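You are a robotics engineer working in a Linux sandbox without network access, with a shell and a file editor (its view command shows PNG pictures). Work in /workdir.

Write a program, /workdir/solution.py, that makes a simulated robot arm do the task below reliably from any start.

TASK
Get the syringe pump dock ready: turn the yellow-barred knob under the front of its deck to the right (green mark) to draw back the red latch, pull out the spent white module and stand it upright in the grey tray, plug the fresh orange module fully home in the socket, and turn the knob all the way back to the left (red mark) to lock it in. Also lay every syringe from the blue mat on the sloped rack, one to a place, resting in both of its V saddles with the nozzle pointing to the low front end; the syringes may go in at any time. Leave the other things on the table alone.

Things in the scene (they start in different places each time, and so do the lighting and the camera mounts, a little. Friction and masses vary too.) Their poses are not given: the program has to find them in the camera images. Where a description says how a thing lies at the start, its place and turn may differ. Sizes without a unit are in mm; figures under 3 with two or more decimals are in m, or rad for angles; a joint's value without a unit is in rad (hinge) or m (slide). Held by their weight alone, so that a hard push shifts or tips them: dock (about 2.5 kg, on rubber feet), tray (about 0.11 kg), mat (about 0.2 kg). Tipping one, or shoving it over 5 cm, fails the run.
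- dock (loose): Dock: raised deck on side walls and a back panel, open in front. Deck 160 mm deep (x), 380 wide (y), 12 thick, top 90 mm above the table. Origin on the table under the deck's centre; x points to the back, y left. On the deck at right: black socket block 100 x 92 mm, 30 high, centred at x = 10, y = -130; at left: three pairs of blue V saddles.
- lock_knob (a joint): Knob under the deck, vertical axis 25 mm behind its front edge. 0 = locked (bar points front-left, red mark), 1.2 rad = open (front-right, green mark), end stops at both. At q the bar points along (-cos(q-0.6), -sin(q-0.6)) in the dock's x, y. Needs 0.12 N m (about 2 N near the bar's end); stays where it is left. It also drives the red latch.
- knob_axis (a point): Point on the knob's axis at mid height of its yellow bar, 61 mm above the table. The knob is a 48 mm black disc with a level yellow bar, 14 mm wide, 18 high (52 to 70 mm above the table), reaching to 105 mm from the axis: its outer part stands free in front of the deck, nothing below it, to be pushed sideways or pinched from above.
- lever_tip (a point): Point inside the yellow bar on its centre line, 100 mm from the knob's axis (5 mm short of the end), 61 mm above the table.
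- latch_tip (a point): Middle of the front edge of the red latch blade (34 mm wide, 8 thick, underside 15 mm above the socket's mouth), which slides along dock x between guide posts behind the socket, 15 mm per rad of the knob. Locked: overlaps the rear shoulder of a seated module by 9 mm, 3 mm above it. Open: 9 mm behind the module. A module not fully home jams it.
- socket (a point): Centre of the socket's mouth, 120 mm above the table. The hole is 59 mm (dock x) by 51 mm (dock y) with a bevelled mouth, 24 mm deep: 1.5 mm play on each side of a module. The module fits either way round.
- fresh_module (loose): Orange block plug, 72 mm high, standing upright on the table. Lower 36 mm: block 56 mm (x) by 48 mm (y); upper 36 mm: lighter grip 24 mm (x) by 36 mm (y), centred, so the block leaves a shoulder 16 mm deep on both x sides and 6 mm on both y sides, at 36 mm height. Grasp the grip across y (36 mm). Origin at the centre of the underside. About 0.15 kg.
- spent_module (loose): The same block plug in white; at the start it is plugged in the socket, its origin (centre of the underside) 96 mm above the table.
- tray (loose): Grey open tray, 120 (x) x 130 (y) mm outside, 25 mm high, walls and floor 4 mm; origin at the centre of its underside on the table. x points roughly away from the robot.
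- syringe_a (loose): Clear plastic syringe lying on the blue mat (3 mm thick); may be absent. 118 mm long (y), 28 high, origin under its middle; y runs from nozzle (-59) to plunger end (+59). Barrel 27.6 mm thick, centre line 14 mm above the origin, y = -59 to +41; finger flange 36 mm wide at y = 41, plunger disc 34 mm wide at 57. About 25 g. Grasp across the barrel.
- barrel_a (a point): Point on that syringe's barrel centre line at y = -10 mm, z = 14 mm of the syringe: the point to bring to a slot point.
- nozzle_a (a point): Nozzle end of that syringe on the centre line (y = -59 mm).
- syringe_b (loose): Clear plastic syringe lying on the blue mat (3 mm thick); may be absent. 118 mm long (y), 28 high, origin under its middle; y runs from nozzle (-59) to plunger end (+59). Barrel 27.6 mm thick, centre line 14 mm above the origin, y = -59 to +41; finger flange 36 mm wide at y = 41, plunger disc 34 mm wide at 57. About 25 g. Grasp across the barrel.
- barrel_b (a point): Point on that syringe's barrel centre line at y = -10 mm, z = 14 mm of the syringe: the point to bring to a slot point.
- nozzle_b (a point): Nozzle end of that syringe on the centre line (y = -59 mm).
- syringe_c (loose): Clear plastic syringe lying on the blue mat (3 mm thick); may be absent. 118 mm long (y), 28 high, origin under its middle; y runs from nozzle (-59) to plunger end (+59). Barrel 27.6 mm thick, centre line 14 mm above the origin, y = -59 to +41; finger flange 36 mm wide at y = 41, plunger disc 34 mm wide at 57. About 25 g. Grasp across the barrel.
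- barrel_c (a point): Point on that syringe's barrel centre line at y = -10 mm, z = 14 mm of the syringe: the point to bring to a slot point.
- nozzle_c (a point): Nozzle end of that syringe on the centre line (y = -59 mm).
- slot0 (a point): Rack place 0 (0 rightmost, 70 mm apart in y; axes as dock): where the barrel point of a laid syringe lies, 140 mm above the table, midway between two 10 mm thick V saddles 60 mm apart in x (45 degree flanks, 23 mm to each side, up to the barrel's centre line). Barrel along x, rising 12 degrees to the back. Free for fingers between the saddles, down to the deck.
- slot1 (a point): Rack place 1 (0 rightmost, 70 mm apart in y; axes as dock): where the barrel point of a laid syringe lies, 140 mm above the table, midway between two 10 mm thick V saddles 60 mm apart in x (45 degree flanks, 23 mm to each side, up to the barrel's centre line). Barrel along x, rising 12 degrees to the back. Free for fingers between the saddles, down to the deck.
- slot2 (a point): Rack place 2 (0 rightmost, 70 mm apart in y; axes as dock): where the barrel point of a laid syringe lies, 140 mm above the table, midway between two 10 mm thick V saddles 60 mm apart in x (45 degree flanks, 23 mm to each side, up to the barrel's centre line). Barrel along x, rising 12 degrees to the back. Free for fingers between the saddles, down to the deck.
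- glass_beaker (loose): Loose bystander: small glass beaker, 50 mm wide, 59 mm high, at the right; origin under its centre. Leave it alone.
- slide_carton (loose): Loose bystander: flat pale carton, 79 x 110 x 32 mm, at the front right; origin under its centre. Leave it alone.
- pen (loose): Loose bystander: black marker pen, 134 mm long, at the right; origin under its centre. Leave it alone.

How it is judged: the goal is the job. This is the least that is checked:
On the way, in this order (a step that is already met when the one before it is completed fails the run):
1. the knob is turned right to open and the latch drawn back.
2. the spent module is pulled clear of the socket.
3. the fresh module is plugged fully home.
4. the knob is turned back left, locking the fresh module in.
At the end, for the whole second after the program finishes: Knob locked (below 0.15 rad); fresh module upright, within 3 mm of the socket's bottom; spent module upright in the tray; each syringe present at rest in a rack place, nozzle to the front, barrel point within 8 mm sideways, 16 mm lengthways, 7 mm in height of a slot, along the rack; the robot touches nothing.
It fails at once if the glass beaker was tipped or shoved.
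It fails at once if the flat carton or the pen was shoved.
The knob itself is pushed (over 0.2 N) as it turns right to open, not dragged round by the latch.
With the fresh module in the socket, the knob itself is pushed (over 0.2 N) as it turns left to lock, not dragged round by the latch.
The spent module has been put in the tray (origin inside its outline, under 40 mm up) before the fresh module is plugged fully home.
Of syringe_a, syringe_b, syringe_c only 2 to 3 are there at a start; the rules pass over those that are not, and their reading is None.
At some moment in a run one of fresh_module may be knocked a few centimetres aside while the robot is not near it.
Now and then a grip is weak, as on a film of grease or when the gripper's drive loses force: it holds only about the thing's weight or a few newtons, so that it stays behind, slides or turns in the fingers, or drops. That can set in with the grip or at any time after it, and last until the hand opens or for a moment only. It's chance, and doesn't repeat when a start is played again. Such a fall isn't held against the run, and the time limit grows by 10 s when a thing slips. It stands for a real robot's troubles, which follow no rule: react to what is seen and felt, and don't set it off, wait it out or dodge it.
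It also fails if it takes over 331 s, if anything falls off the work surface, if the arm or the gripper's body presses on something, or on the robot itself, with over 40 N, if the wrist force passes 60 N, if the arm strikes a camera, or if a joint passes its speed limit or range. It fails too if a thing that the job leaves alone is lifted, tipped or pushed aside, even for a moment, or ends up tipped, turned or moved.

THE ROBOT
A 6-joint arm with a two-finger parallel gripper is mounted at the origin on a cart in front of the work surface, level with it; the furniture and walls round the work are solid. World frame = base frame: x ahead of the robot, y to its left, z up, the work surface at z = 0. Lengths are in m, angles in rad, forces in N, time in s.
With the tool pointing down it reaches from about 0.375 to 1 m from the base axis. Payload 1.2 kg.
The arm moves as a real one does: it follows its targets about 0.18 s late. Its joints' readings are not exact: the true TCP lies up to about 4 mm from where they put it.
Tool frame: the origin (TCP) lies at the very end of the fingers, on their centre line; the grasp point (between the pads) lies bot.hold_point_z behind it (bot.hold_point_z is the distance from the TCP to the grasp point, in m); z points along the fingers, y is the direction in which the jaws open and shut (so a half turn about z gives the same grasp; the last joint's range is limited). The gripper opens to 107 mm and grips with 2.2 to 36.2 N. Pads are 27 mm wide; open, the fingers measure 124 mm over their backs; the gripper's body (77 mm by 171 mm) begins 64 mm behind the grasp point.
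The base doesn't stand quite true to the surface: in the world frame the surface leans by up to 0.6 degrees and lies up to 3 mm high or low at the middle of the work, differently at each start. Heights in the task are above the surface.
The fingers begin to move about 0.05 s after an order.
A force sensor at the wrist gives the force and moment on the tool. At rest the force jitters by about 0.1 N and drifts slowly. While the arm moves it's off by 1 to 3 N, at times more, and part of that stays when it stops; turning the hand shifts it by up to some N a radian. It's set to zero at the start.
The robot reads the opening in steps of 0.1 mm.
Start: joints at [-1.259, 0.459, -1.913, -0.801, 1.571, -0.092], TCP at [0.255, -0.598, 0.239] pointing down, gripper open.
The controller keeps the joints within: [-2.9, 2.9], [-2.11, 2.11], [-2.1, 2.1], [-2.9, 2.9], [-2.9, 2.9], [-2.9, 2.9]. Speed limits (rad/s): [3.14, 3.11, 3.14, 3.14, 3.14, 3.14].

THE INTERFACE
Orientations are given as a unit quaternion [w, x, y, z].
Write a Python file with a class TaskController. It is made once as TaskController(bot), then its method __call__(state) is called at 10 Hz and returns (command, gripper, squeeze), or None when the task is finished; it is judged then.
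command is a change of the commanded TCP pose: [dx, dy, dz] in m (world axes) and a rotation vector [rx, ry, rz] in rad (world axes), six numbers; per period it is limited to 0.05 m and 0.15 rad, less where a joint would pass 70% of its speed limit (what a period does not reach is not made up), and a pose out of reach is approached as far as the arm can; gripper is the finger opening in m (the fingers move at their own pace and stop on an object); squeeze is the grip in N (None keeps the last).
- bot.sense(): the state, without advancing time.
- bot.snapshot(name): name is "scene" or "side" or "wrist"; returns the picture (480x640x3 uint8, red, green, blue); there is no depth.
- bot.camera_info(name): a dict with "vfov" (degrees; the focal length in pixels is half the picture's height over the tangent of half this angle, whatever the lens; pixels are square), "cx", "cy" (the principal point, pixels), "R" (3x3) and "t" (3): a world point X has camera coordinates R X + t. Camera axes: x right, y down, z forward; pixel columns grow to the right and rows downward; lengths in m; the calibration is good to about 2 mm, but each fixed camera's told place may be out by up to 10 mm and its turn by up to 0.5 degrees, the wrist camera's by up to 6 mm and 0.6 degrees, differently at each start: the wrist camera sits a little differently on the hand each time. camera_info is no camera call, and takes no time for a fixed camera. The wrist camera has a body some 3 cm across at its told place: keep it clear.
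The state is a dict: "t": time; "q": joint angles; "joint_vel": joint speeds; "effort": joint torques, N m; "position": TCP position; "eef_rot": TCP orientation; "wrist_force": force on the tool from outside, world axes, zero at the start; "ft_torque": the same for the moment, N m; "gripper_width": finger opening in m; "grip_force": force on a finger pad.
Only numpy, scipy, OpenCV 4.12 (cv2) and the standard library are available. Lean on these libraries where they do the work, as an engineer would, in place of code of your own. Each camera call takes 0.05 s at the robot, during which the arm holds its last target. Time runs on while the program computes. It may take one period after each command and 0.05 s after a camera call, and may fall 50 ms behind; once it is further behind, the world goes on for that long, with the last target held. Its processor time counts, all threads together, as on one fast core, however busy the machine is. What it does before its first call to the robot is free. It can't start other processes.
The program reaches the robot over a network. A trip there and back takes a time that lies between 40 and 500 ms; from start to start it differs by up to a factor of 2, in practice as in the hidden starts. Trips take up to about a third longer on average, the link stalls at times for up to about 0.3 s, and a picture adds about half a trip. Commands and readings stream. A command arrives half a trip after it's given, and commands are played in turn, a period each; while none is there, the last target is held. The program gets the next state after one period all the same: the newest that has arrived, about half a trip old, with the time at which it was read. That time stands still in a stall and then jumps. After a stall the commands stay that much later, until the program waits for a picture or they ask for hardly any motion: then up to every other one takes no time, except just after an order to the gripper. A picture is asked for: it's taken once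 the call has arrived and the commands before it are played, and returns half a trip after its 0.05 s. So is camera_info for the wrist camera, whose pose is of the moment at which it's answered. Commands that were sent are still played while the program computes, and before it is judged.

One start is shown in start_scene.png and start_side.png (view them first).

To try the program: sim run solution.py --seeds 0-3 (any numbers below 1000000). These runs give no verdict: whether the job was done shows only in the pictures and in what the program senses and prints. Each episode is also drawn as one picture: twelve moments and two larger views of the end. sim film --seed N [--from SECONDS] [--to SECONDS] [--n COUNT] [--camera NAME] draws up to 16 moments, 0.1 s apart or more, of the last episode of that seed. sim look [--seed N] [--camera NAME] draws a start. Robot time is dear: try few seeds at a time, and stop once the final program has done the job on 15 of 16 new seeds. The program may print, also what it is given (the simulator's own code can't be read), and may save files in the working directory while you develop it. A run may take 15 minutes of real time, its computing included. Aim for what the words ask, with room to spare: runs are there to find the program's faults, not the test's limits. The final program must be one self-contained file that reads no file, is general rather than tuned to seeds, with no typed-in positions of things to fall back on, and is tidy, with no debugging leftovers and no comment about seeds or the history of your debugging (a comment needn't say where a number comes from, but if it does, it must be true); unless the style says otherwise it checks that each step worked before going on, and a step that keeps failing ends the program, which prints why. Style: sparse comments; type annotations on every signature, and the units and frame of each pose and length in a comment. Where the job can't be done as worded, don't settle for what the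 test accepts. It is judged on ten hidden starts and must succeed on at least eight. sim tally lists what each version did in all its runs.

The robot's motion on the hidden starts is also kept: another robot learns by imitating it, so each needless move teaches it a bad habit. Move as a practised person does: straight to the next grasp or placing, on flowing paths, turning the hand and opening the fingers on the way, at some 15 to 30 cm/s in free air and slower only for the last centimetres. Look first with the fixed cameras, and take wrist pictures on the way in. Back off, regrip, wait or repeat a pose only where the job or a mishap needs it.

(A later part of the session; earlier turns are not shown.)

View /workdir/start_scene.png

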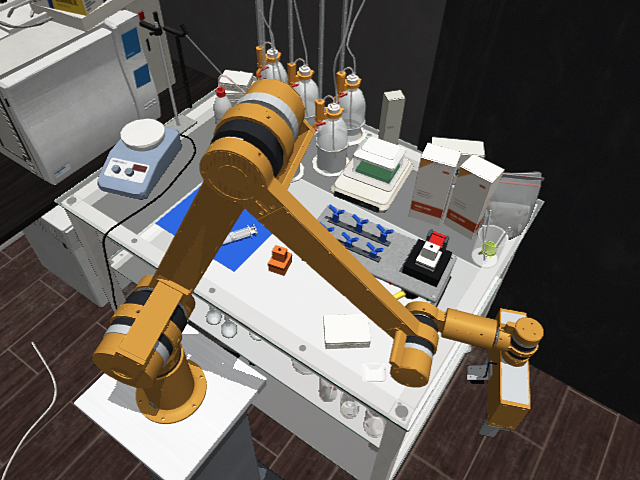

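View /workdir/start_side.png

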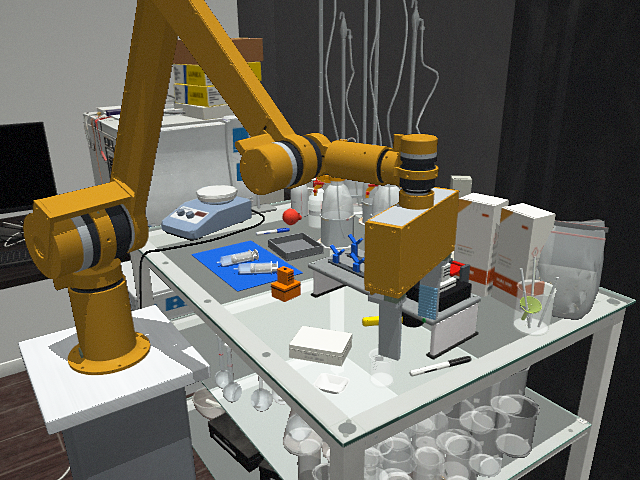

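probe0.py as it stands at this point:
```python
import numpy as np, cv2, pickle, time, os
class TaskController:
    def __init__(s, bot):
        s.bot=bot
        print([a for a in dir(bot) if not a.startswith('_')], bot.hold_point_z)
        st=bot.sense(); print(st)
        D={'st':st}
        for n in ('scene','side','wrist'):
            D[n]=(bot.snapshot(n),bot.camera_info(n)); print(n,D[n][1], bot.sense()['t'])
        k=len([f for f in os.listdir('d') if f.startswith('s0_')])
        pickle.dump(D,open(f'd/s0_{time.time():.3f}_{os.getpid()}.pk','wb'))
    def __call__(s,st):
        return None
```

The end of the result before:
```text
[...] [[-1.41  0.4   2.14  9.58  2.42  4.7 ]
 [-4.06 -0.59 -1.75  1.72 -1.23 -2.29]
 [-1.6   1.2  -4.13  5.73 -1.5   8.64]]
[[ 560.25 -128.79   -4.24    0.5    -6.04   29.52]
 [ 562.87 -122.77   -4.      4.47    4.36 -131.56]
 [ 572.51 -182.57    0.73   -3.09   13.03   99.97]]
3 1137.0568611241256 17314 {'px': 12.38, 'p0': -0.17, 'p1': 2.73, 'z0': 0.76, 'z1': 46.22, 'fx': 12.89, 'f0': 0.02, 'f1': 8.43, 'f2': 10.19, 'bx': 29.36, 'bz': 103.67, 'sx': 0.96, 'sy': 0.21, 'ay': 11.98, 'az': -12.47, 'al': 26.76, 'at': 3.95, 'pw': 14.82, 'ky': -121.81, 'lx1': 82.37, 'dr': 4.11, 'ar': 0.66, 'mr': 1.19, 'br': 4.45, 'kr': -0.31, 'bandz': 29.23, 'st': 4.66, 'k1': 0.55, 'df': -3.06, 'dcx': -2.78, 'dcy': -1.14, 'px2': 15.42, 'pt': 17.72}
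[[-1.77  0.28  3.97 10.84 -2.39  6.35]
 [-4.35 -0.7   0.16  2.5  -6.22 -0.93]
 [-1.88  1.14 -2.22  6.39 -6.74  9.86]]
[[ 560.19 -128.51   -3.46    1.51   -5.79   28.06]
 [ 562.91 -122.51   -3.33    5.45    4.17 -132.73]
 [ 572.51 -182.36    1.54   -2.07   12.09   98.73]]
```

```bash
cd /workdir; sim run probe0.py --seeds 8-19 >/dev/null; cat > v5.py <<'E'
import pickle,glob,cv2,numpy as np
D=[pickle.load(open(f,'rb')) for f in sorted(glob.glob('d/s0_*'))]
t=[cv2.resize(d['side'][0][195:315,170:370,::-1],None,fx=2.4,fy=2.4,interpolation=cv2.INTER_CUBIC) for d in D]
cv2.imwrite('pics/t.png',np.vstack([np.hstack(t[i:i+4]) for i in range(0,20,4)]))
R=[pickle.load(open(f,'rb'))[1] for f in sorted(glob.glob('d/s2_*'))]
cv2.imwrite('pics/t2.png',np.vstack([np.hstack([r[i]['im'][...,::-1] for r in R]) for i in (3,5,13)]))
E
python3 v5.py
```

View /workdir/pics/t.png

View /workdir/pics/t2.png

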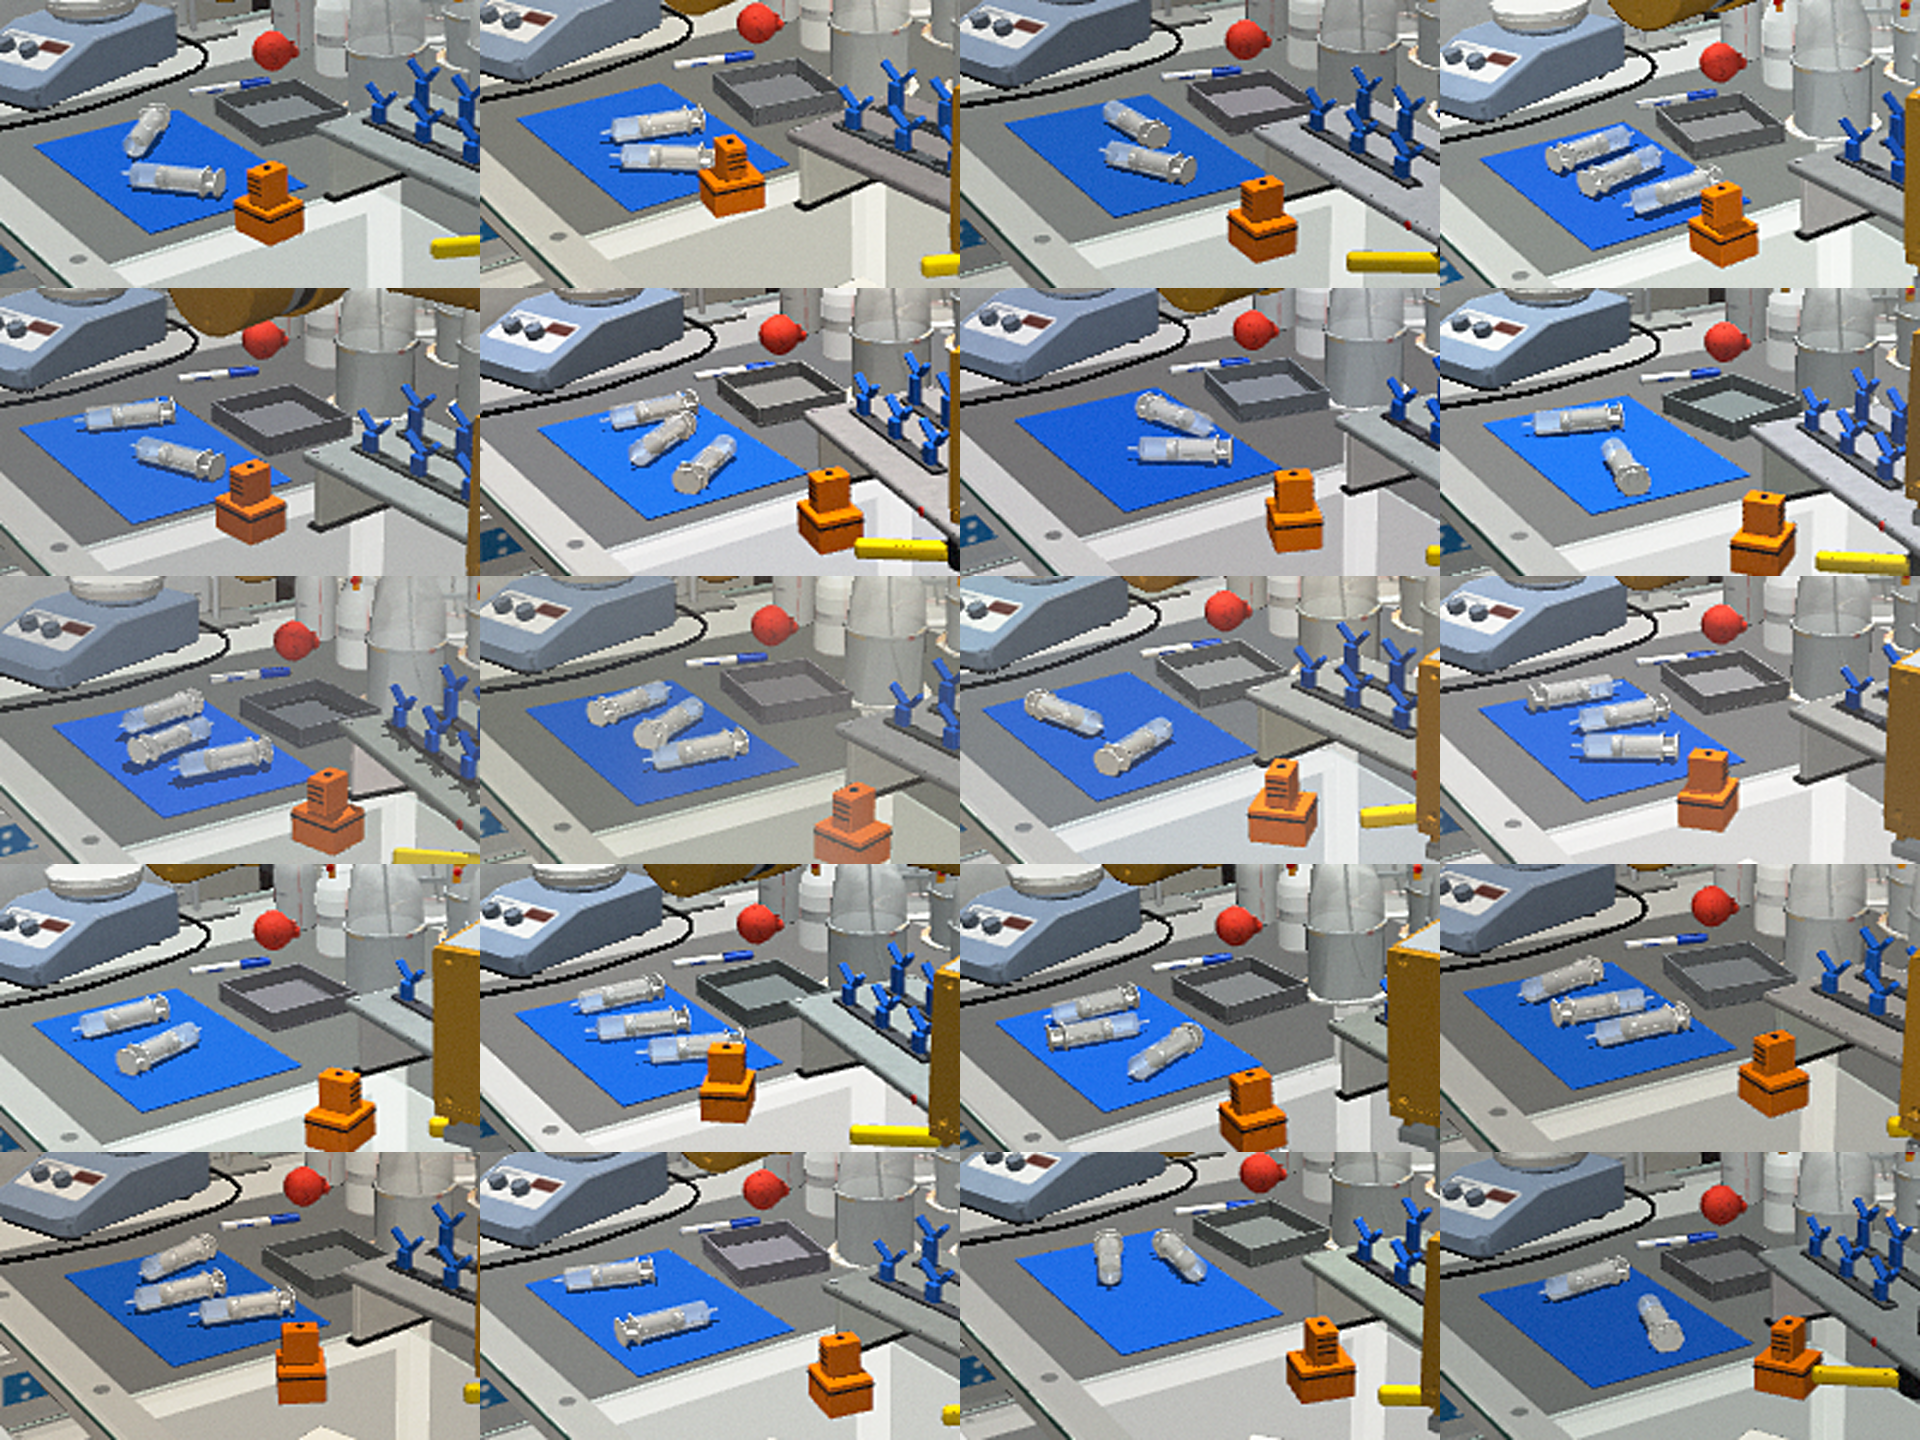

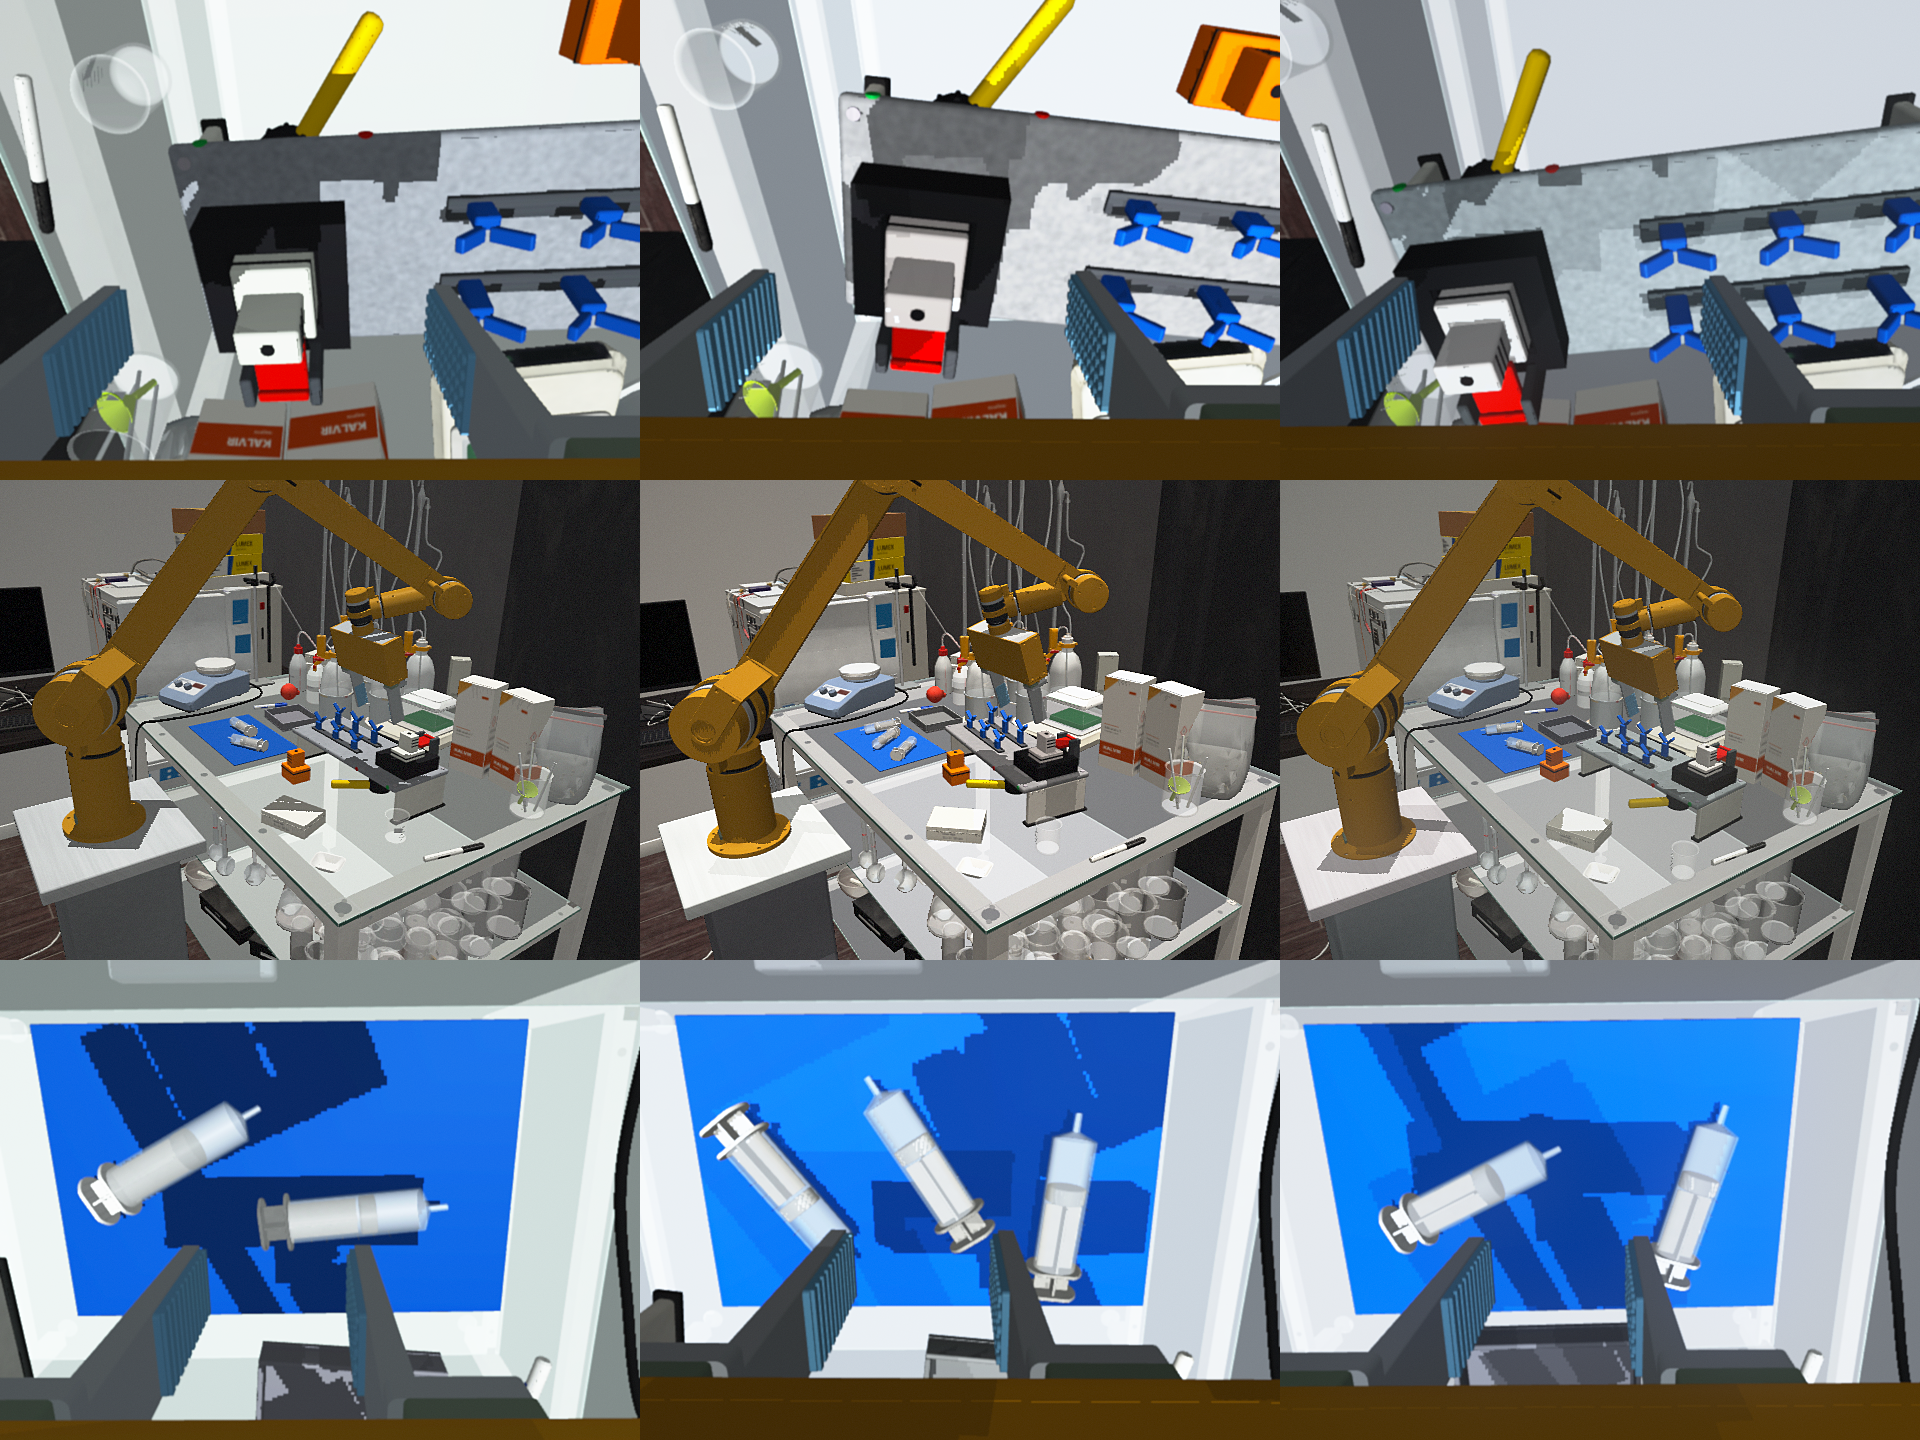

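```bash
cd /workdir; cat > p1.py <<'E'
"""Syringe pump dock: swap the module under its latch and rack the syringes.

Lengths are in m and angles in rad, in the world (robot base) frame, unless a comment says otherwise.
A Frame is a 4x4 matrix that maps a thing's own coordinates (as in the task) to the world.
A Pose of the hand is [x, y, z, heading, tilt, roll] of the TCP in the world: heading is the way the
wrist camera faces, tilt swings the fingertips that way, and all zeros points the fingers down.
"""
from collections.abc import Callable, Generator, Iterable, Sequence
from typing import Any, NamedTuple

import cv2
import numpy as np
from scipy.optimize import least_squares
from scipy.spatial.transform import Rotation

Array = np.ndarray
Frame = np.ndarray
Pose = np.ndarray
Vector = Sequence[float] | Array

cv2.setNumThreads(1)


# ---------------------------------------------------------------- geometry

def rot(axis: int, angle: float) -> Array:
    return cv2.Rodrigues(np.eye(3)[axis] * angle)[0]


def frame(origin: Vector = (0, 0, 0), turn: Array = np.eye(3)) -> Frame:
    out = np.eye(4)
    out[:3, :3], out[:3, 3] = turn, origin
    return out


def apply(where: Frame, points: Vector) -> Array:
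    return np.asarray(points) @ where[:3, :3].T + where[:3, 3]


def wrap(angle: float, period: float = 2 * np.pi) -> float:
    return (angle + period / 2) % period - period / 2


def bearing(vector: Vector) -> float:
    return float(np.arctan2(vector[1], vector[0]))


def span(a: Vector, b: Vector) -> float:
    """Level distance between two world points, m."""
    return float(np.hypot(a[0] - b[0], a[1] - b[1]))


DOWN = np.diag([-1.0, 1.0, -1.0])


def hand_frame(pose: Pose) -> Frame:
    return frame(pose[:3], rot(2, pose[3]) @ rot(1, -pose[4]) @ rot(0, pose[5]) @ DOWN)


def hand_pose(tool: Frame) -> Pose:
    heading, pitch, roll = Rotation.from_matrix(tool[:3, :3] @ DOWN).as_euler("ZYX")
    azimuth = bearing(tool[:3, 3])
    return np.r_[tool[:3, 3], azimuth + wrap(heading - azimuth), -pitch, roll]


def raised(pose: Pose, height: float) -> Pose:
    return pose + [0, 0, height, 0, 0, 0]


# Link lengths, m, fitted to the arm's own joint and TCP readings.
SHOULDER, LATERAL, UPPER_ARM, FOREARM, WRIST_LINK, TOOL = 0.26358, 0.05996, 0.5184, 0.37915, 0.15379, 0.21779
FLANGE = np.array([[0.0, -1, 0], [0, 0, -1], [1, 0, 0]])
JOINT_RANGE = np.array([2.9, 2.11, 2.1, 2.9, 2.9, 2.9]) - 0.02


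def forward(q: Array) -> Frame:
    base = rot(2, q[0])
    upper, fore, link = (base @ rot(1, a) for a in (q[1], q[1] - q[2], q[1] - q[2] + q[3]))
    tool = link @ rot(2, q[4]) @ rot(1, -q[5]) @ FLANGE
    reach = UPPER_ARM * upper + FOREARM * fore + WRIST_LINK * link + TOOL * tool + SHOULDER * base
    return frame(reach[:, 2] + LATERAL * base[:, 1], tool)


def inverse(pose: Pose) -> Array:
    """Joint angles with the wrist folded back towards the base; NaN if out of reach."""
    tool = hand_frame(pose)
    wrist = tool[:3, 3] - TOOL * tool[:3, 2]
    q1 = bearing(wrist) - np.arcsin(LATERAL / np.hypot(wrist[0], wrist[1]))
    turn, wrist = rot(2, -q1) @ tool[:3, :3], rot(2, -q1) @ wrist
    q5, link = -np.arccos(-turn[1, 2]), np.arctan2(turn[2, 2], -turn[0, 2]) % (2 * np.pi)
    rest = (rot(1, link) @ rot(2, q5)).T @ turn @ FLANGE.T
    q6 = q1 - pose[3] + wrap(-np.arctan2(rest[0, 2], rest[0, 0]) - q1 + pose[3])
    out, up = wrist[0] - WRIST_LINK * np.sin(link), wrist[2] - SHOULDER - WRIST_LINK * np.cos(link)
    bend = (out**2 + up**2 - UPPER_ARM**2 - FOREARM**2) / (2 * UPPER_ARM * FOREARM)
    q3 = -np.arccos(bend) if abs(bend) < 0.98 else np.nan
    q2 = np.arctan2(out, up) - np.arctan2(-FOREARM * np.sin(q3), UPPER_ARM + FOREARM * np.cos(q3))
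    return np.array([q1, q2, q3, link - q2 + q3, q5, q6])


def reachable(*poses: Pose) -> bool:
    return all((np.abs(inverse(pose)) < JOINT_RANGE).all() for pose in poses)


# ---------------------------------------------------------------- models
# Shapes are written in mm in the thing's own frame. Sizes the task omits were measured in pictures.

class Part(NamedTuple):
    """Convex hull of points (m) padded by a radius (m), and how it stands out in a picture."""
    points: Array
    radius: float
    paint: str


Model = list[Part]
CORNERS = np.array([[x, y, z] for x in (-1, 1) for y in (-1, 1) for z in (-1, 1)], float)
CIRCLE = np.array([[np.cos(a), np.sin(a)] for a in np.arange(16) * np.pi / 8])


def box(centre: Vector, size: Vector, paint: str, radius: float = 0, turn: Array = np.eye(3)) -> Part:
    return Part((centre + (CORNERS * (np.array(size) / 2 - radius)) @ turn.T) / 1000, radius / 1000, paint)


def placed(where: Frame, model: Model) -> Model:
    return [part._replace(points=apply(where, part.points)) for part in model]


def gripper_model(opening: float) -> Model:
    """Pads, fingers and the body's edge in the tool frame, for an opening in m."""
    half, model = opening * 500, [box((0, 16, -109.5), (58.44, 120, 10), "brass")]
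    for side in (-1, 1):
        finger = [[x, side * (half + y), z] for x in (-12.9, 12.9) for y, z in ((0, 0), (8.5, 0), (0, -76), (10.3, -76))]
        model += [box((0, side * (half + 1.31), -23.77), (24.8, 2.93, 45.87), "pad"),
                  Part(np.array(finger) / 1000, 0, "any")]
    return model


def rack_model() -> Model:
    model, lean = [], rot(1, -0.16)
    for y in (0, 70, 140):
        for x in (-30, 30):
            centre = np.array([x + 0.9, y, 140 + x * np.tan(RACK_SLOPE)])
            model.append(box((centre[0], y, (centre[2] + 76.5) / 2), (15, 14.8, centre[2] - 111.5), "blue", 0.6))
            model += [box(centre + lean @ (0, side * 12, -12.3), (10, 27, 3.6), "blue", 0.6, lean @ rot(0, side * np.pi / 4))
                      for side in (-1, 1)]
    return model


def knob_model(angle: float) -> Model:
    turn = rot(2, angle - 0.6)
    return [box(KNOB_AXIS * 1000 + turn @ (-70, 0, 0), (70, 14, 18), "yellow", 4.4, turn),
            box((55.7 + 15 * angle, -130, 139), (53.5, 34, 8), "red", 1)]


def module_model(paint: str, from_height: float = 0) -> Model:
    """The module above a height in mm."""
    return [box((0, 0, (36 + from_height) / 2), (56, 48, 36 - from_height), paint, 1.1),
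            box((0, 0, 54), (24, 36, 36), paint, 1.1),
            Part(np.c_[4.1 * CIRCLE, np.full(16, 72)] / 1000, 0, "dot")]


def syringe_model(paint: str) -> Model:
    def lathe(*rings: tuple[float, float, float]) -> Part:
        return Part(np.vstack([np.c_[wide * CIRCLE[:, 0], np.full(16, y), 14 + high * CIRCLE[:, 1]]
                               for y, wide, high in rings]) / 1000, 0, paint)
    return [lathe((-47, 3, 3), (-42, 13.8, 13.8), (40, 13.8, 13.8)), lathe((-59, 2, 2), (-47, 2.3, 2.3)),
            box((0, 41, 14), (36, 2, 20), paint, 0.9), lathe((40, 17, 14), (42, 17, 14)),
            lathe((42, 11, 11), (56, 11, 11)), lathe((56, 17, 14), (58.5, 17, 14))]


RACK_SLOPE = np.radians(12)
KNOB_AXIS = np.array([-0.055, -0.122, 0.061])  # m, dock frame
KNOB_OPEN = 1.2
SEAT = frame((0.010, -0.130, 0.096))  # a seated module in the dock frame
SLOTS = [np.array([0, y, 0.140]) for y in (0, 0.07, 0.14)]  # m, dock frame
BARREL = np.array([0, -0.010, 0.014])  # m, syringe frame
SOCKET_BLOCK = [box((10, -130, 105), (100, 92, 30), "dark")]
DOCK = rack_model() + SOCKET_BLOCK + [box((0, 0, 84), (160, 380, 12), "any", 2)]
TRAY = [box((0, 0, 12.5), (120, 130, 25), "dark")]
FRESH, SPENT = module_model("orange"), module_model("light")
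SPENT_TOP = module_model("light", 29.2)
SYRINGE_ON_MAT, SYRINGE = syringe_model("clear"), syringe_model("any")


# ---------------------------------------------------------------- vision

class Fit(NamedTuple):
    """Where a thing lies, and the share of its outline found there."""
    where: Frame
    score: float


def ramp(value: Array, low: float, high: float) -> Array:
    return np.clip((value - low) / (high - low), 0, 1)


class View:
    """A picture, with its camera's frame in the world and the pixels that the hand hides."""

    def __init__(self, image: Array, info: dict[str, Any], camera: Frame | None = None) -> None:
        darkest = cv2.erode(cv2.blur(image, (3, 3))[::8, ::8], np.ones((15, 15), np.uint8)).min(axis=2)
        haze = min(float(np.percentile(darkest, 25)), 60.0)
        self.image = np.maximum(image.astype(np.float32) - np.float32(haze), 0)
        self.focal = 240 / np.tan(np.radians(info["vfov"]) / 2)  # pixels
        self.centre = np.array([info["cx"], info["cy"]])
        self.camera = np.linalg.inv(frame(info["t"], info["R"])) if camera is None else camera
        self.hidden = np.zeros(image.shape[:2], bool)
        self.maps: dict[str, Array] = {}

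    def project(self, points: Array) -> tuple[Array, Array]:
        """Pixels of world points, and the pixels per m at each."""
        local = (points - self.camera[:3, 3]) @ self.camera[:3, :3]
        scale = self.focal / np.maximum(local[..., 2:], 0.01)
        return local[..., :2] * scale + self.centre, scale

    def lift(self, pixels: Array, height: float) -> Array:
        """World points at a height (m) that are seen at these pixels."""
        rays = np.c_[(pixels - self.centre) / self.focal, np.ones(len(pixels))] @ self.camera[:3, :3].T
        return self.camera[:3, 3] + rays * (height - self.camera[2, 3]) / rays[:, 2:]

    def map(self, paint: str) -> Array:
        """A picture that is higher by about 1 on the paint than round it."""
        if paint not in self.maps:
            r, g, b = cv2.split(self.image)
            self.maps[paint] = {
                "blue": lambda: ramp((b - r) / (b + 10), 0.3, 0.65),
                "clear": lambda: 1 - ramp((b - r) / (b + 10), 0.35, 0.75),
                "pad": lambda: ramp((b - r) / (b + 10), 0.14, 0.36) * ramp((b - r) / (b + 10), 0.85, 0.7),
                "red": lambda: ramp((r - np.maximum(g, b)) / (r + 10), 0.35, 0.7),
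                "orange": lambda: ramp((r - b) / (r + 10), 0.3, 0.6) * ramp((g - b) / (np.abs(r - b) + 1), 0.68, 0.6),
                "yellow": lambda: ramp((g - b) / (g + 10), 0.3, 0.6) * ramp(g / (r + 1), 0.68, 0.76),
                "brass": lambda: ramp((r - b) / (r + 10), 0.25, 0.6),
                "light": lambda: np.log(r + g + b + 45),
                "any": lambda: 2 * self.map("light"),
                "dark": lambda: -1.5 * self.map("light"),
                "dot": lambda: -self.map("light"),
            }[paint]()
        return self.maps[paint]

    def cover(self, model: Model, margin: int = 0) -> Array:
        """Mask of a model given in the world, grown by a margin in pixels."""
        mask = np.zeros(self.hidden.shape, np.uint8)
        for part in model:
            pixels, scale = self.project(part.points)
            hull = cv2.convexHull(np.round(pixels * 4).astype(np.int32))
            cv2.fillConvexPoly(mask, hull, 1, shift=2)
            cv2.polylines(mask, [hull], True, 1, int(2 * (part.radius * scale.min() + margin)) + 1, shift=2)
        return mask > 0

    def hide(self, model: Model) -> None:
        self.hidden |= self.cover(model, 4)


def pick(picture: Array, pixels: Array) -> Array:
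    index = np.rint(pixels).astype(int)
    return picture[np.clip(index[..., 1], 0, 479), np.clip(index[..., 0], 0, 639)]


def contrast(step: Array, paint: str) -> Array:
    return np.tanh(np.abs(step) if paint == "any" else step)


class Outline:
    """Points spaced along the visible silhouette of a model, with their outward normals in the picture."""

    def __init__(self, view: View, model: Model, where: Frame, spacing: float, clip: bool = True) -> None:
        self.view = view
        world, pieces = placed(where, model), []
        covers = {paint: view.cover([p for p in world if p.paint == paint]) for paint in {p.paint for p in model}}
        for part, seen in zip(model, world):
            pixels, scale = view.project(seen.points)
            if scale.max() > view.focal / 0.02:
                continue
            hull = cv2.convexHull(pixels.astype(np.float32), returnPoints=False)[:, 0]
            ring = np.r_[hull, hull[0]]
            sides = np.diff(pixels[ring], axis=0)
            lengths = np.linalg.norm(sides, axis=1) + 1e-9
            along = np.arange(spacing / 2, lengths.sum(), spacing)
            side = np.searchsorted(np.cumsum(lengths), along)
            rest = ((np.cumsum(lengths)[side] - along) / lengths[side])[:, None]
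            points = part.points[ring[side]] * rest + part.points[ring[side + 1]] * (1 - rest)
            normals = np.c_[sides[side, 1], -sides[side, 0]] / lengths[side, None]
            pads = normals * part.radius * scale.mean()
            outside = view.project(apply(where, points))[0] + pads + 2.5 * normals
            keep = ~pick(covers[part.paint], outside)
            if clip:
                keep &= ~pick(view.hidden, outside) & (outside > 5).all(1) & (outside < (634, 474)).all(1)
            pieces.append((points[keep], normals[keep], pads[keep], np.full(keep.sum(), part.paint)))
        self.points, self.normals, self.pads, self.paints = (np.concatenate(column) for column in zip(*pieces))
        self.found, self.edges = np.zeros(len(self.points), bool), self.pixels(where)

    def pixels(self, where: Frame) -> Array:
        return self.view.project(apply(where, self.points))[0] + self.pads

    def seek(self, reach: int) -> None:
        """Move each point along its normal, at most reach pixels, to the edge in the picture."""
        if not len(self.points):
            return
        offsets = np.arange(-reach - 3, reach + 3.01, 0.5)
        grid = (self.edges[:, None] + self.normals[:, None] * offsets[:, None]).astype(np.float32)
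        strength = np.zeros((len(grid), len(offsets) - 12))
        for paint in set(self.paints):
            rows = self.paints == paint
            p = cv2.remap(self.view.map(paint), grid[rows], None, cv2.INTER_LINEAR, borderMode=cv2.BORDER_REPLICATE)
            strength[rows] = contrast((p[:, 1:-11] + p[:, 3:-9] + p[:, 5:-7] - p[:, 7:-5] - p[:, 9:-3] - p[:, 11:-1]) / 3, paint)
        best, rows = np.argmax(strength - 0.25 * np.abs(offsets[6:-6]) / reach, axis=1), np.arange(len(grid))
        across = cv2.remap(self.view.image, grid[rows[:, None], best[:, None] + np.arange(1, 12)], None, cv2.INTER_LINEAR)
        step = across[:, :1] - across[:, -1:]
        inside = np.clip(((across - across[:, -1:]) * step).sum(2) / ((step**2).sum(2) + 1), 0, 1)
        self.edges = self.edges + self.normals * (offsets[best + 1] + inside.sum(1) / 2 - 0.25)[:, None]
        self.found = strength[rows, best] > 0.3

    def errors(self, where: Frame) -> Array:
        """Pixels from the outline to the edges found."""
        return ((self.pixels(where) - self.edges) * self.normals).sum(1)[self.found]


def fit(views: Sequence[View], model: Model, guess: Frame, doubt: Vector, reaches: Iterable[int] = (8, 4, 3),
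        spacing: float = 5) -> Fit:
    """Align a model with the edges in the views.

    doubt is the guess's spread: world x, y, z in m, then turns about the thing's own axes in rad.
    """
    def moved(change: Array) -> Frame:
        return frame(guess[:3, 3] + (change * doubt)[:3], guess[:3, :3] @ cv2.Rodrigues((change * doubt)[3:])[0])

    def residuals(change: Array) -> Array:
        errors = np.concatenate([outline.errors(moved(change)) for outline in outlines])
        return np.r_[soft * np.arcsinh(errors / soft) / np.sqrt(1 + np.log1p((errors / soft)**2) / 4), change]

    change = np.zeros(6)
    for reach in reaches:
        outlines, soft = [Outline(view, model, moved(change), spacing) for view in views], reach / 5
        for outline in outlines:
            outline.seek(reach)
        change = least_squares(residuals, change, method="lm", ftol=1e-2, xtol=1e-3, max_nfev=40).x
    hits = sum((np.abs(outline.errors(moved(change))) < 1.3).sum() for outline in outlines)
    return Fit(moved(change), hits / max(sum(len(outline.points) for outline in outlines), 20))


def scan(views: Sequence[View], model: Model, places: Array, turns: Sequence[Array], slack: float) -> tuple[Array, Array]:
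    """Best outline contrast at each world place, and the frame that gives it; slack (m) is the places' coarseness."""
    scores = np.zeros((len(turns), len(places)))
    middle = np.median(places, axis=0)
    for view in views:
        scale = view.project(middle)[1][0]
        gap = max(1.5, slack * scale)
        for row, turn in zip(scores, turns):
            outline = Outline(view, model, frame(middle, turn), max(4.0, 0.008 * scale), clip=False)
            pixels = view.project(places[:, None] + outline.points @ turn.T)[0] + outline.pads
            for paint in set(outline.paints):
                at, out = pixels[:, outline.paints == paint], gap * outline.normals[outline.paints == paint]
                step = contrast(pick(view.map(paint), at - out) - pick(view.map(paint), at + out), paint)
                row += (step * ~pick(view.hidden, at)).sum(1) / len(outline.points) / len(views)
    return scores.max(0), np.array([frame(p, turns[i]) for p, i in zip(places, scores.argmax(0))])


def peaks(scores: Array, frames: Array, count: int, apart: float) -> list[Frame]:
    """The best frames that lie apart (m) from each other."""
    left, out = scores.copy(), []
    while len(out) < count and left.max() > 0:
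        out.append(frames[left.argmax()])
        left[np.linalg.norm(frames[:, :3, 3] - out[-1][:3, 3], axis=1) < apart] = 0
    return out


def yaws(count: int, start: float = 0, stop: float = 2 * np.pi) -> list[Array]:
    return [rot(2, a) for a in np.linspace(start, stop, count, endpoint=False)]


def grid(centre: Vector, radius: float, step: float) -> Array:
    """Level disc of world places."""
    x, y = np.mgrid[-radius:radius:step, -radius:radius:step].reshape(2, -1) + step / 2
    return np.c_[x, y, 0 * x][np.hypot(x, y) <= radius] + centre


def in_work_area(places: Array) -> Array:
    radius = np.hypot(places[:, 0], places[:, 1])
    return (radius > 0.33) & (radius < 0.8) & (places[:, 0] > 0.5 * radius)


def blobs(view: View, paint: str, height: float, least: int) -> Array:
    """World places, at a height in m, of a paint's patches of at least so many pixels."""
    _, _, stats, centres = cv2.connectedComponentsWithStats(((view.map(paint) > 0.5) & ~view.hidden).astype(np.uint8))
    places = view.lift(centres[1:][stats[1:, cv2.CC_STAT_AREA] >= least], height)
    return places[in_work_area(places)]


def best(fits: Iterable[Fit]) -> Fit:
    return max(fits, key=lambda found: found.score, default=Fit(np.eye(4), 0))


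def flat(shift: float, height: float = 0.003, turn: float = 0.3) -> Array:
    """Doubt for a thing that stands level on the table: m, m, rad."""
    return np.array([shift, shift, height, 0.006, 0.006, turn])


def recalibrate(view: View, model: Model, guesses: Iterable[Frame], reaches: Sequence[int]) -> Fit:
    """Correct the view's camera from a model whose place in the world is known; the Fit holds the correction."""
    told, view.camera = view.camera, np.eye(4)
    local = placed(np.linalg.inv(told), model)
    found = best(fit([view], local, guess, [0.004] * 3 + [0.005] * 3, reaches, 6) for guess in guesses)
    correction = np.linalg.inv(found.where)
    view.camera = told @ correction
    return Fit(correction, found.score)


def calibrate_wrist(view: View, tool: Frame, opening: float) -> Fit:
    """Correct the wrist camera from the fingers that it sees."""
    model = placed(tool, gripper_model(opening))
    pads = placed(np.linalg.inv(view.camera), [part for part in model if part.paint == "pad"])
    told, view.camera = view.camera, np.eye(4)
    shifts = np.vstack([grid((0, 0, z), 0.009, 0.001) for z in (-0.004, 0, 0.004)])
    start = peaks(*scan([view], pads, shifts, [np.eye(3)], 0.0001), 1, 0)
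    start = [fit([view], pads, guess, [0.004] * 3 + [0.001] * 3, (6, 3)).where for guess in start]
    view.camera = told
    return recalibrate(view, model, start, (20, 8, 4, 3))


def find_dock(view: View) -> Fit:
    """Locate the dock in a fixed view, starting from its red latch."""
    model = DOCK + knob_model(0)
    latch = model[-1].points.mean(0)
    spots = blobs(view, "red", latch[2], 25)
    tries = [scan([view], placed(frame(-latch), model), np.vstack([grid(spot, 0.014, 0.007) for spot in spots]),
                  yaws(24, -0.6, 0.6), 0.005)] if len(spots) else []
    return best(fit([view], model, where @ frame(-latch), flat(0.02), (5, 3, 2), 4)
                for found in tries for where in peaks(*found, 2, 0.01))


def find_tray(views: Sequence[View], dock: Frame) -> Fit:
    places = grid(dock[:3, 3] * (1, 1, 0), 0.7, 0.01)
    on_dock = np.abs(apply(np.linalg.inv(dock), places)[:, :2]) < (0.13, 0.24)
    places = places[in_work_area(places) & ~on_dock.all(1)]
    for view in views:
        colours = pick(view.image, view.project(places + (0, 0, 0.012))[0])
        places = places[np.ptp(colours, axis=1) < 0.25 * colours.max(1) + 8]
    guesses = peaks(*scan(views, TRAY, places, yaws(7, -0.6, 0.8), 0.005), 3, 0.03)
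    return best(fit(views, TRAY, guess, flat(0.02), (4, 3, 2), 3) for guess in guesses)


def find_upright(views: Sequence[View], model: Model, places: Array, slack: float) -> Fit:
    """Locate a module that stands at one of the world places."""
    if not len(places):
        return best([])
    reach = int(np.clip(2 * slack * views[0].project(places[0])[1][0], 3, 12))
    return best(fit(views, model, guess @ frame(turn=turn), flat(0.01), (reach, reach, 3, 2), 3)
                for guess in peaks(*scan(views, model, places, yaws(12, 0, np.pi), slack), 1, 0)
                for turn in yaws(2, 0, np.pi))


def find_fresh(views: Sequence[View]) -> Fit:
    spots = blobs(views[0], "orange", 0.03, 120) - (0, 0, 0.03)
    return find_upright(views, FRESH, np.vstack([grid(spot, 0.02, 0.005) for spot in spots] or [spots]), 0.003)


def find_mat(view: View) -> Array:
    """World corners of the largest blue patch."""
    contours = cv2.findContours((view.map("blue") > 0.5).astype(np.uint8), cv2.RETR_EXTERNAL, cv2.CHAIN_APPROX_SIMPLE)[0]
    edge = view.lift(cv2.convexHull(max(contours, key=cv2.contourArea))[:, 0].astype(float), 0.003)
    return cv2.boxPoints(cv2.minAreaRect(edge[:, :2].astype(np.float32)))


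def find_syringes(view: View, mat: Array, height: float) -> list[Fit]:
    """Syringes on the mat, whose top is at a height in m."""
    places = grid(np.r_[mat.mean(0), height], 0.2, 0.005)
    places = places[[cv2.pointPolygonTest(mat, (x, y), True) > 0.012 for x, y, _ in places]]
    ring = places[:, None] + np.c_[0.007 * CIRCLE[::2], np.full(8, 0.014)]
    pixels = view.project(ring)[0]
    bare = pick(view.map("clear") * ~view.hidden, pixels) * (pixels > 0).all(2) * (pixels < (639, 479)).all(2)
    places, out = places[bare.mean(1) > 0.8], []
    if not len(places):
        return out
    reach = int(np.clip(0.005 * view.project(places[0])[1][0], 3, 10))
    for guess in peaks(*scan([view], SYRINGE_ON_MAT, places, yaws(36), 0.003), 5, 0.035):
        if all(gap_between(guess, other.where) > 0.015 for other in out):
            found = best(fit([view], SYRINGE_ON_MAT, guess @ frame(turn=turn), flat(0.01), (reach, reach, 3, 2), 4) for turn in yaws(2))
            if found.score > 0.45 and all(gap_between(found.where, other.where) > 0.015 for other in out):
                out.append(found)
    return out


def gap_between(a: Frame, b: Frame) -> float:
    """Least distance (m) from the middle of syringe a to the centre line of syringe b."""
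    local = apply(np.linalg.inv(b), a[:3, 3])
    return float(np.hypot(local[0], max(abs(local[1]) - 0.059, 0)))
E
cat > dbg.py <<'E'
import numpy as np,cv2,pickle,glob,time
np.set_printoptions(precision=3,suppress=True,linewidth=200)
def show(S,view,items,k=1,crop=None):
    o=cv2.resize((255*(view.image[...,::-1]/255)**.7).astype('u1'),None,fx=k,fy=k,interpolation=cv2.INTER_CUBIC)
    for m,w in items:
        ol=S.Outline(view,m,w,3)
        for p in ol.pixels(w): cv2.circle(o,tuple(np.round(((p+.5)*k-.5)*16).astype(int)),14,(0,255,0),-1,cv2.LINE_AA,4)
    if crop: o=o[int(crop[1]*k):int(crop[3]*k),int(crop[0]*k):int(crop[2]*k)]
    return o
def sheet(t,n,f='pics/t.png'):
    t=t+[t[0]*0]*(-len(t)%n); cv2.imwrite(f,np.vstack([np.hstack(t[i:i+n]) for i in range(0,len(t),n)]))
def ds(F):
    from scipy.spatial.transform import Rotation as R
    return f"{np.round(F.where[:3,3]*1000,1)} {np.round(R.from_matrix(F.where[:3,:3]).as_euler('xyz'),3)} s={F.score:.2f}"
E
cat > t1.py <<'E'
import p1 as S
from dbg import *
T=[];W=[]
for f in sorted(glob.glob('d/s0_*')):
    d=pickle.load(open(f,'rb'));t0=time.process_time()
    sc,sd,w=[S.View(*d[n]) for n in('scene','side','wrist')]
    dock=S.find_dock(sc);t1=time.process_time()
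    st=d['st'];tool=S.frame(st['position'],S.Rotation.from_quat(st['eef_rot'],scalar_first=True).as_matrix())
    c=S.calibrate_wrist(w,tool,st['gripper_width']);t2=time.process_time()
    tr=S.find_tray([sd],dock.where);t3=time.process_time();fr=S.find_fresh([sd]);t4=time.process_time()
    print('dock',ds(dock),'cal',ds(c),'\n   tray',ds(tr),'fresh',ds(fr),np.diff([t0,t1,t2,t3,t4]))
    T.append(np.hstack([show(S,sc,[(S.DOCK+S.knob_model(0),dock.where)],1.5,(280,150,480,330)),show(S,sd,[(S.TRAY,tr.where),(S.FRESH,fr.where)],1.5,(200,160,360,340))]))
    W.append(show(S,w,[(S.gripper_model(st['gripper_width']),tool)],1,(0,250,640,480)))
sheet(T,4);sheet(W,3,'pics/t2.png')
E
OMP_NUM_THREADS=1 python3 t1.py
```

```text
dock [ 677.9 -115.9    0. ] [-0.    -0.    -0.318] s=0.21 cal [-1.5 -3.9  1.6] [0.001 0.004 0.007] s=0.78 
   tray [613.4 293.8   0.5] [ 0.     0.001 -0.137] s=0.78 fresh [437.7  35.6  -0.8] [-0.    -0.     1.683] s=1.00 [0.263 0.056 0.263 0.06 ]
dock [ 582.7 -160.1   -0.5] [0.    0.002 0.131] s=0.73 cal [ 5.2 -0.6  0.5] [ 0.015 -0.001  0.006] s=0.79 
   tray [619.5 246.1  -0.8] [-0.002  0.001 -0.188] s=0.83 fresh [434.6  45.    0.1] [0.    0.    2.929] s=0.97 [0.304 0.067 0.257 0.072]
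dock [ 561.3 -126.    -1.4] [-0.001  0.001  0.032] s=0.51 cal [0.4 1.2 2.7] [0.014 0.002 0.004] s=0.79 
   tray [613.3 290.5  -0.1] [0.001 0.    0.021] s=0.64 fresh [432.3 -45.   -0.9] [-0.     0.     1.482] s=0.98 [0.33  0.068 0.149 0.035]
dock [ 600.7 -168.3   -1.1] [0.002 0.001 0.049] s=0.73 cal [ 0.6 -2.2 -1.6] [ 0.014 -0.006 -0.003] s=0.77 
   tray [629.5 332.1  -0.2] [ 0.002  0.    -0.157] s=0.89 fresh [459.3  42.2  -0.9] [-0.     0.     1.619] s=1.00 [0.169 0.037 0.148 0.036]
dock [ 570.  -176.9    0.8] [0.    0.001 0.103] s=0.66 cal [ 1.2  2.6 -3.5] [ 0.005 -0.002  0.008] s=0.80 
   tray [596.4 236.5  -0.5] [-0.002  0.001 -0.012] s=1.00 fresh [433.8  30.5  -0.4] [0.    0.    1.706] s=0.97 [0.186 0.039 0.153 0.039]
dock [ 565.  -121.6   -1.5] [-0.002  0.    -0.133] s=0.53 cal [-0.2  4.3 -0.4] [-0.    -0.004 -0.002] s=0.78 
   tray [631.4 336.8  -0.8] [ 0.     0.001 -0.105] s=0.84 fresh [472.2 -26.9  -0.5] [ 0.    -0.     1.402] s=0.93 [0.187 0.041 0.158 0.036]
dock [ 629.5 -159.     1.7] [ 0.002 -0.    -0.034] s=0.73 cal [-0.4 -1.8  5.1] [-0.    -0.003  0.006] s=0.76 
   tray [652.2 321.1   0.2] [ 0.     0.001 -0.202] s=1.00 fresh [471.3 -21.3  -0.3] [-0.     0.     1.167] s=1.00 [0.284 0.056 0.26  0.06 ]
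dock [ 550.6 -148.9   -0.4] [ 0.001  0.    -0.09 ] s=0.47 cal [3.2 1.3 1.4] [ 0.016 -0.004  0.007] s=0.83 
   tray [616.1 296.3   0.2] [-0.001  0.001  0.212] s=0.77 fresh [429.  -71.2  -0.1] [ 0.    -0.     0.696] s=0.88 [0.268 0.062 0.216 0.059]
dock [ 557.4 -148.7   -2.5] [-0.003  0.001 -0.134] s=0.54 cal [ 0.4 -2.3 -3.1] [ 0.014 -0.009 -0.001] s=0.79 
   tray [616.3 271.1   0.2] [-0.001  0.     0.064] s=0.85 fresh [463.2 -13.    0.3] [-0.    -0.     1.851] s=0.98 [0.303 0.054 0.242 0.062]
dock [ 619.1 -167.3    2.5] [0.002 0.001 0.088] s=0.67 cal [ 4.7 -1.4 -3.3] [0.01  0.001 0.006] s=0.83 
   tray [510.4 425.9  -0.2] [-0.  -0.   0.2] s=0.48 fresh [469.4 -79.   -0.4] [ 0.    -0.     1.841] s=0.90 [0.275 0.062 0.218 0.059]
dock [682.7 -96.4   0.4] [ 0.    -0.    -0.044] s=0.21 cal [ 3.7 -0.1  1.2] [ 0.014 -0.007 -0.004] s=0.80 
   tray [607.2 281.7  -0.4] [-0.001  0.001 -0.164] s=0.63 fresh [454.4 -79.7  -0.8] [ 0.    -0.001  2.287] s=0.93 [0.262 0.065 0.281 0.055]
dock [ 637.4 -139.3    1.1] [0.003 0.001 0.084] s=0.76 cal [-1.1  0.2  2. ] [ 0.007 -0.004  0.002] s=0.77 
   tray [612.1 308.6  -0.8] [-0.002  0.001 -0.126] s=0.93 fresh [419.9  11.4  -0.3] [0.    0.    0.764] s=0.95 [0.309 0.06  0.229 0.058]
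dock [ 633.7 -135.2   -0. ] [ 0.     0.    -0.052] s=0.76 cal [-1.6 -0.   2.7] [ 0.009 -0.005 -0.001] s=0.76 
   tray [617.8 271.9  -0.7] [-0.002  0.001  0.004] s=0.91 fresh [470.  -66.2  -0.6] [0.001 0.    0.448] s=1.00 [0.284 0.069 0.251 0.057]
dock [ 587.8 -123.7   -0.4] [-0.001 -0.001 -0.091] s=0.57 cal [1.  2.2 4.5] [0.013 0.002 0.001] s=0.78 
   tray [598.  275.7  -0.3] [-0.001  0.001 -0.   ] s=0.79 fresh [416.2  46.   -0.3] [-0.     0.     0.908] s=0.97 [0.29  0.068 0.232 0.061]
dock [ 617.  -204.2   -1.8] [ 0.001  0.002 -0.028] s=0.69 cal [6.2 2.2 4.1] [0.019 0.    0.002] s=0.78 
   tray [611.  282.9  -0.5] [0.    0.001 0.015] s=0.78 fresh [424.  -49.1  -0.5] [-0.     0.     1.385] s=1.00 [0.301 0.066 0.246 0.052]
dock [ 630.  -117.7    1.9] [ 0.002 -0.001  0.111] s=0.70 cal [-0.6 -3.6  1.3] [-0.003  0.     0.003] s=0.78 
   tray [411.2 521.8   0.2] [-0.001  0.     0.09 ] s=0.42 fresh [491.1 -25.3  -0.9] [-0.     0.     1.575] s=0.98 [0.245 0.052 0.231 0.059]
dock [ 621.9 -114.8    0.8] [ 0.002 -0.001  0.127] s=0.72 cal [2.3 3.2 5.1] [ 0.009 -0.005 -0.005] s=0.78 
   tray [608.  233.3  -0.6] [-0.001  0.001 -0.031] s=0.77 fresh [416.  -19.3  -0.9] [-0.     0.     1.081] s=0.90 [0.289 0.062 0.277 0.062]
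dock [ 618.7 -157.5    1.9] [ 0.002 -0.001  0.066] s=0.67 cal [ 0.  -4.9  3.8] [-0.    -0.002 -0.003] s=0.77 
   tray [625.  331.6  -0.4] [ 0.001  0.001 -0.166] s=0.86 fresh [484.6 -42.2  -0.3] [-0.     0.     1.349] s=0.95 [0.269 0.053 0.226 0.057]
dock [ 601.6 -128.8   -0.1] [ 0.    -0.    -0.054] s=0.64 cal [ 2.4 -4.2  3. ] [ 0.001 -0.004 -0.001] s=0.77 
   tray [630.1 311.1  -0.8] [-0.001  0.001  0.018] s=0.96 fresh [482.  -59.6  -0.1] [0.    0.    2.886] s=0.98 [0.276 0.053 0.251 0.06 ]
dock [606.3 -46.9  -1.7] [-0.001  0.001 -0.128] s=0.67 cal [ 3.7 -0.8  0.1] [ 0.007 -0.001 -0.005] s=0.75 
   tray [626.9 310.   -0.9] [ 0.     0.001 -0.025] s=0.70 fresh [511.1   4.3  -0.2] [ 0.    -0.     2.157] s=0.87 [0.263 0.059 0.302 0.067]
```

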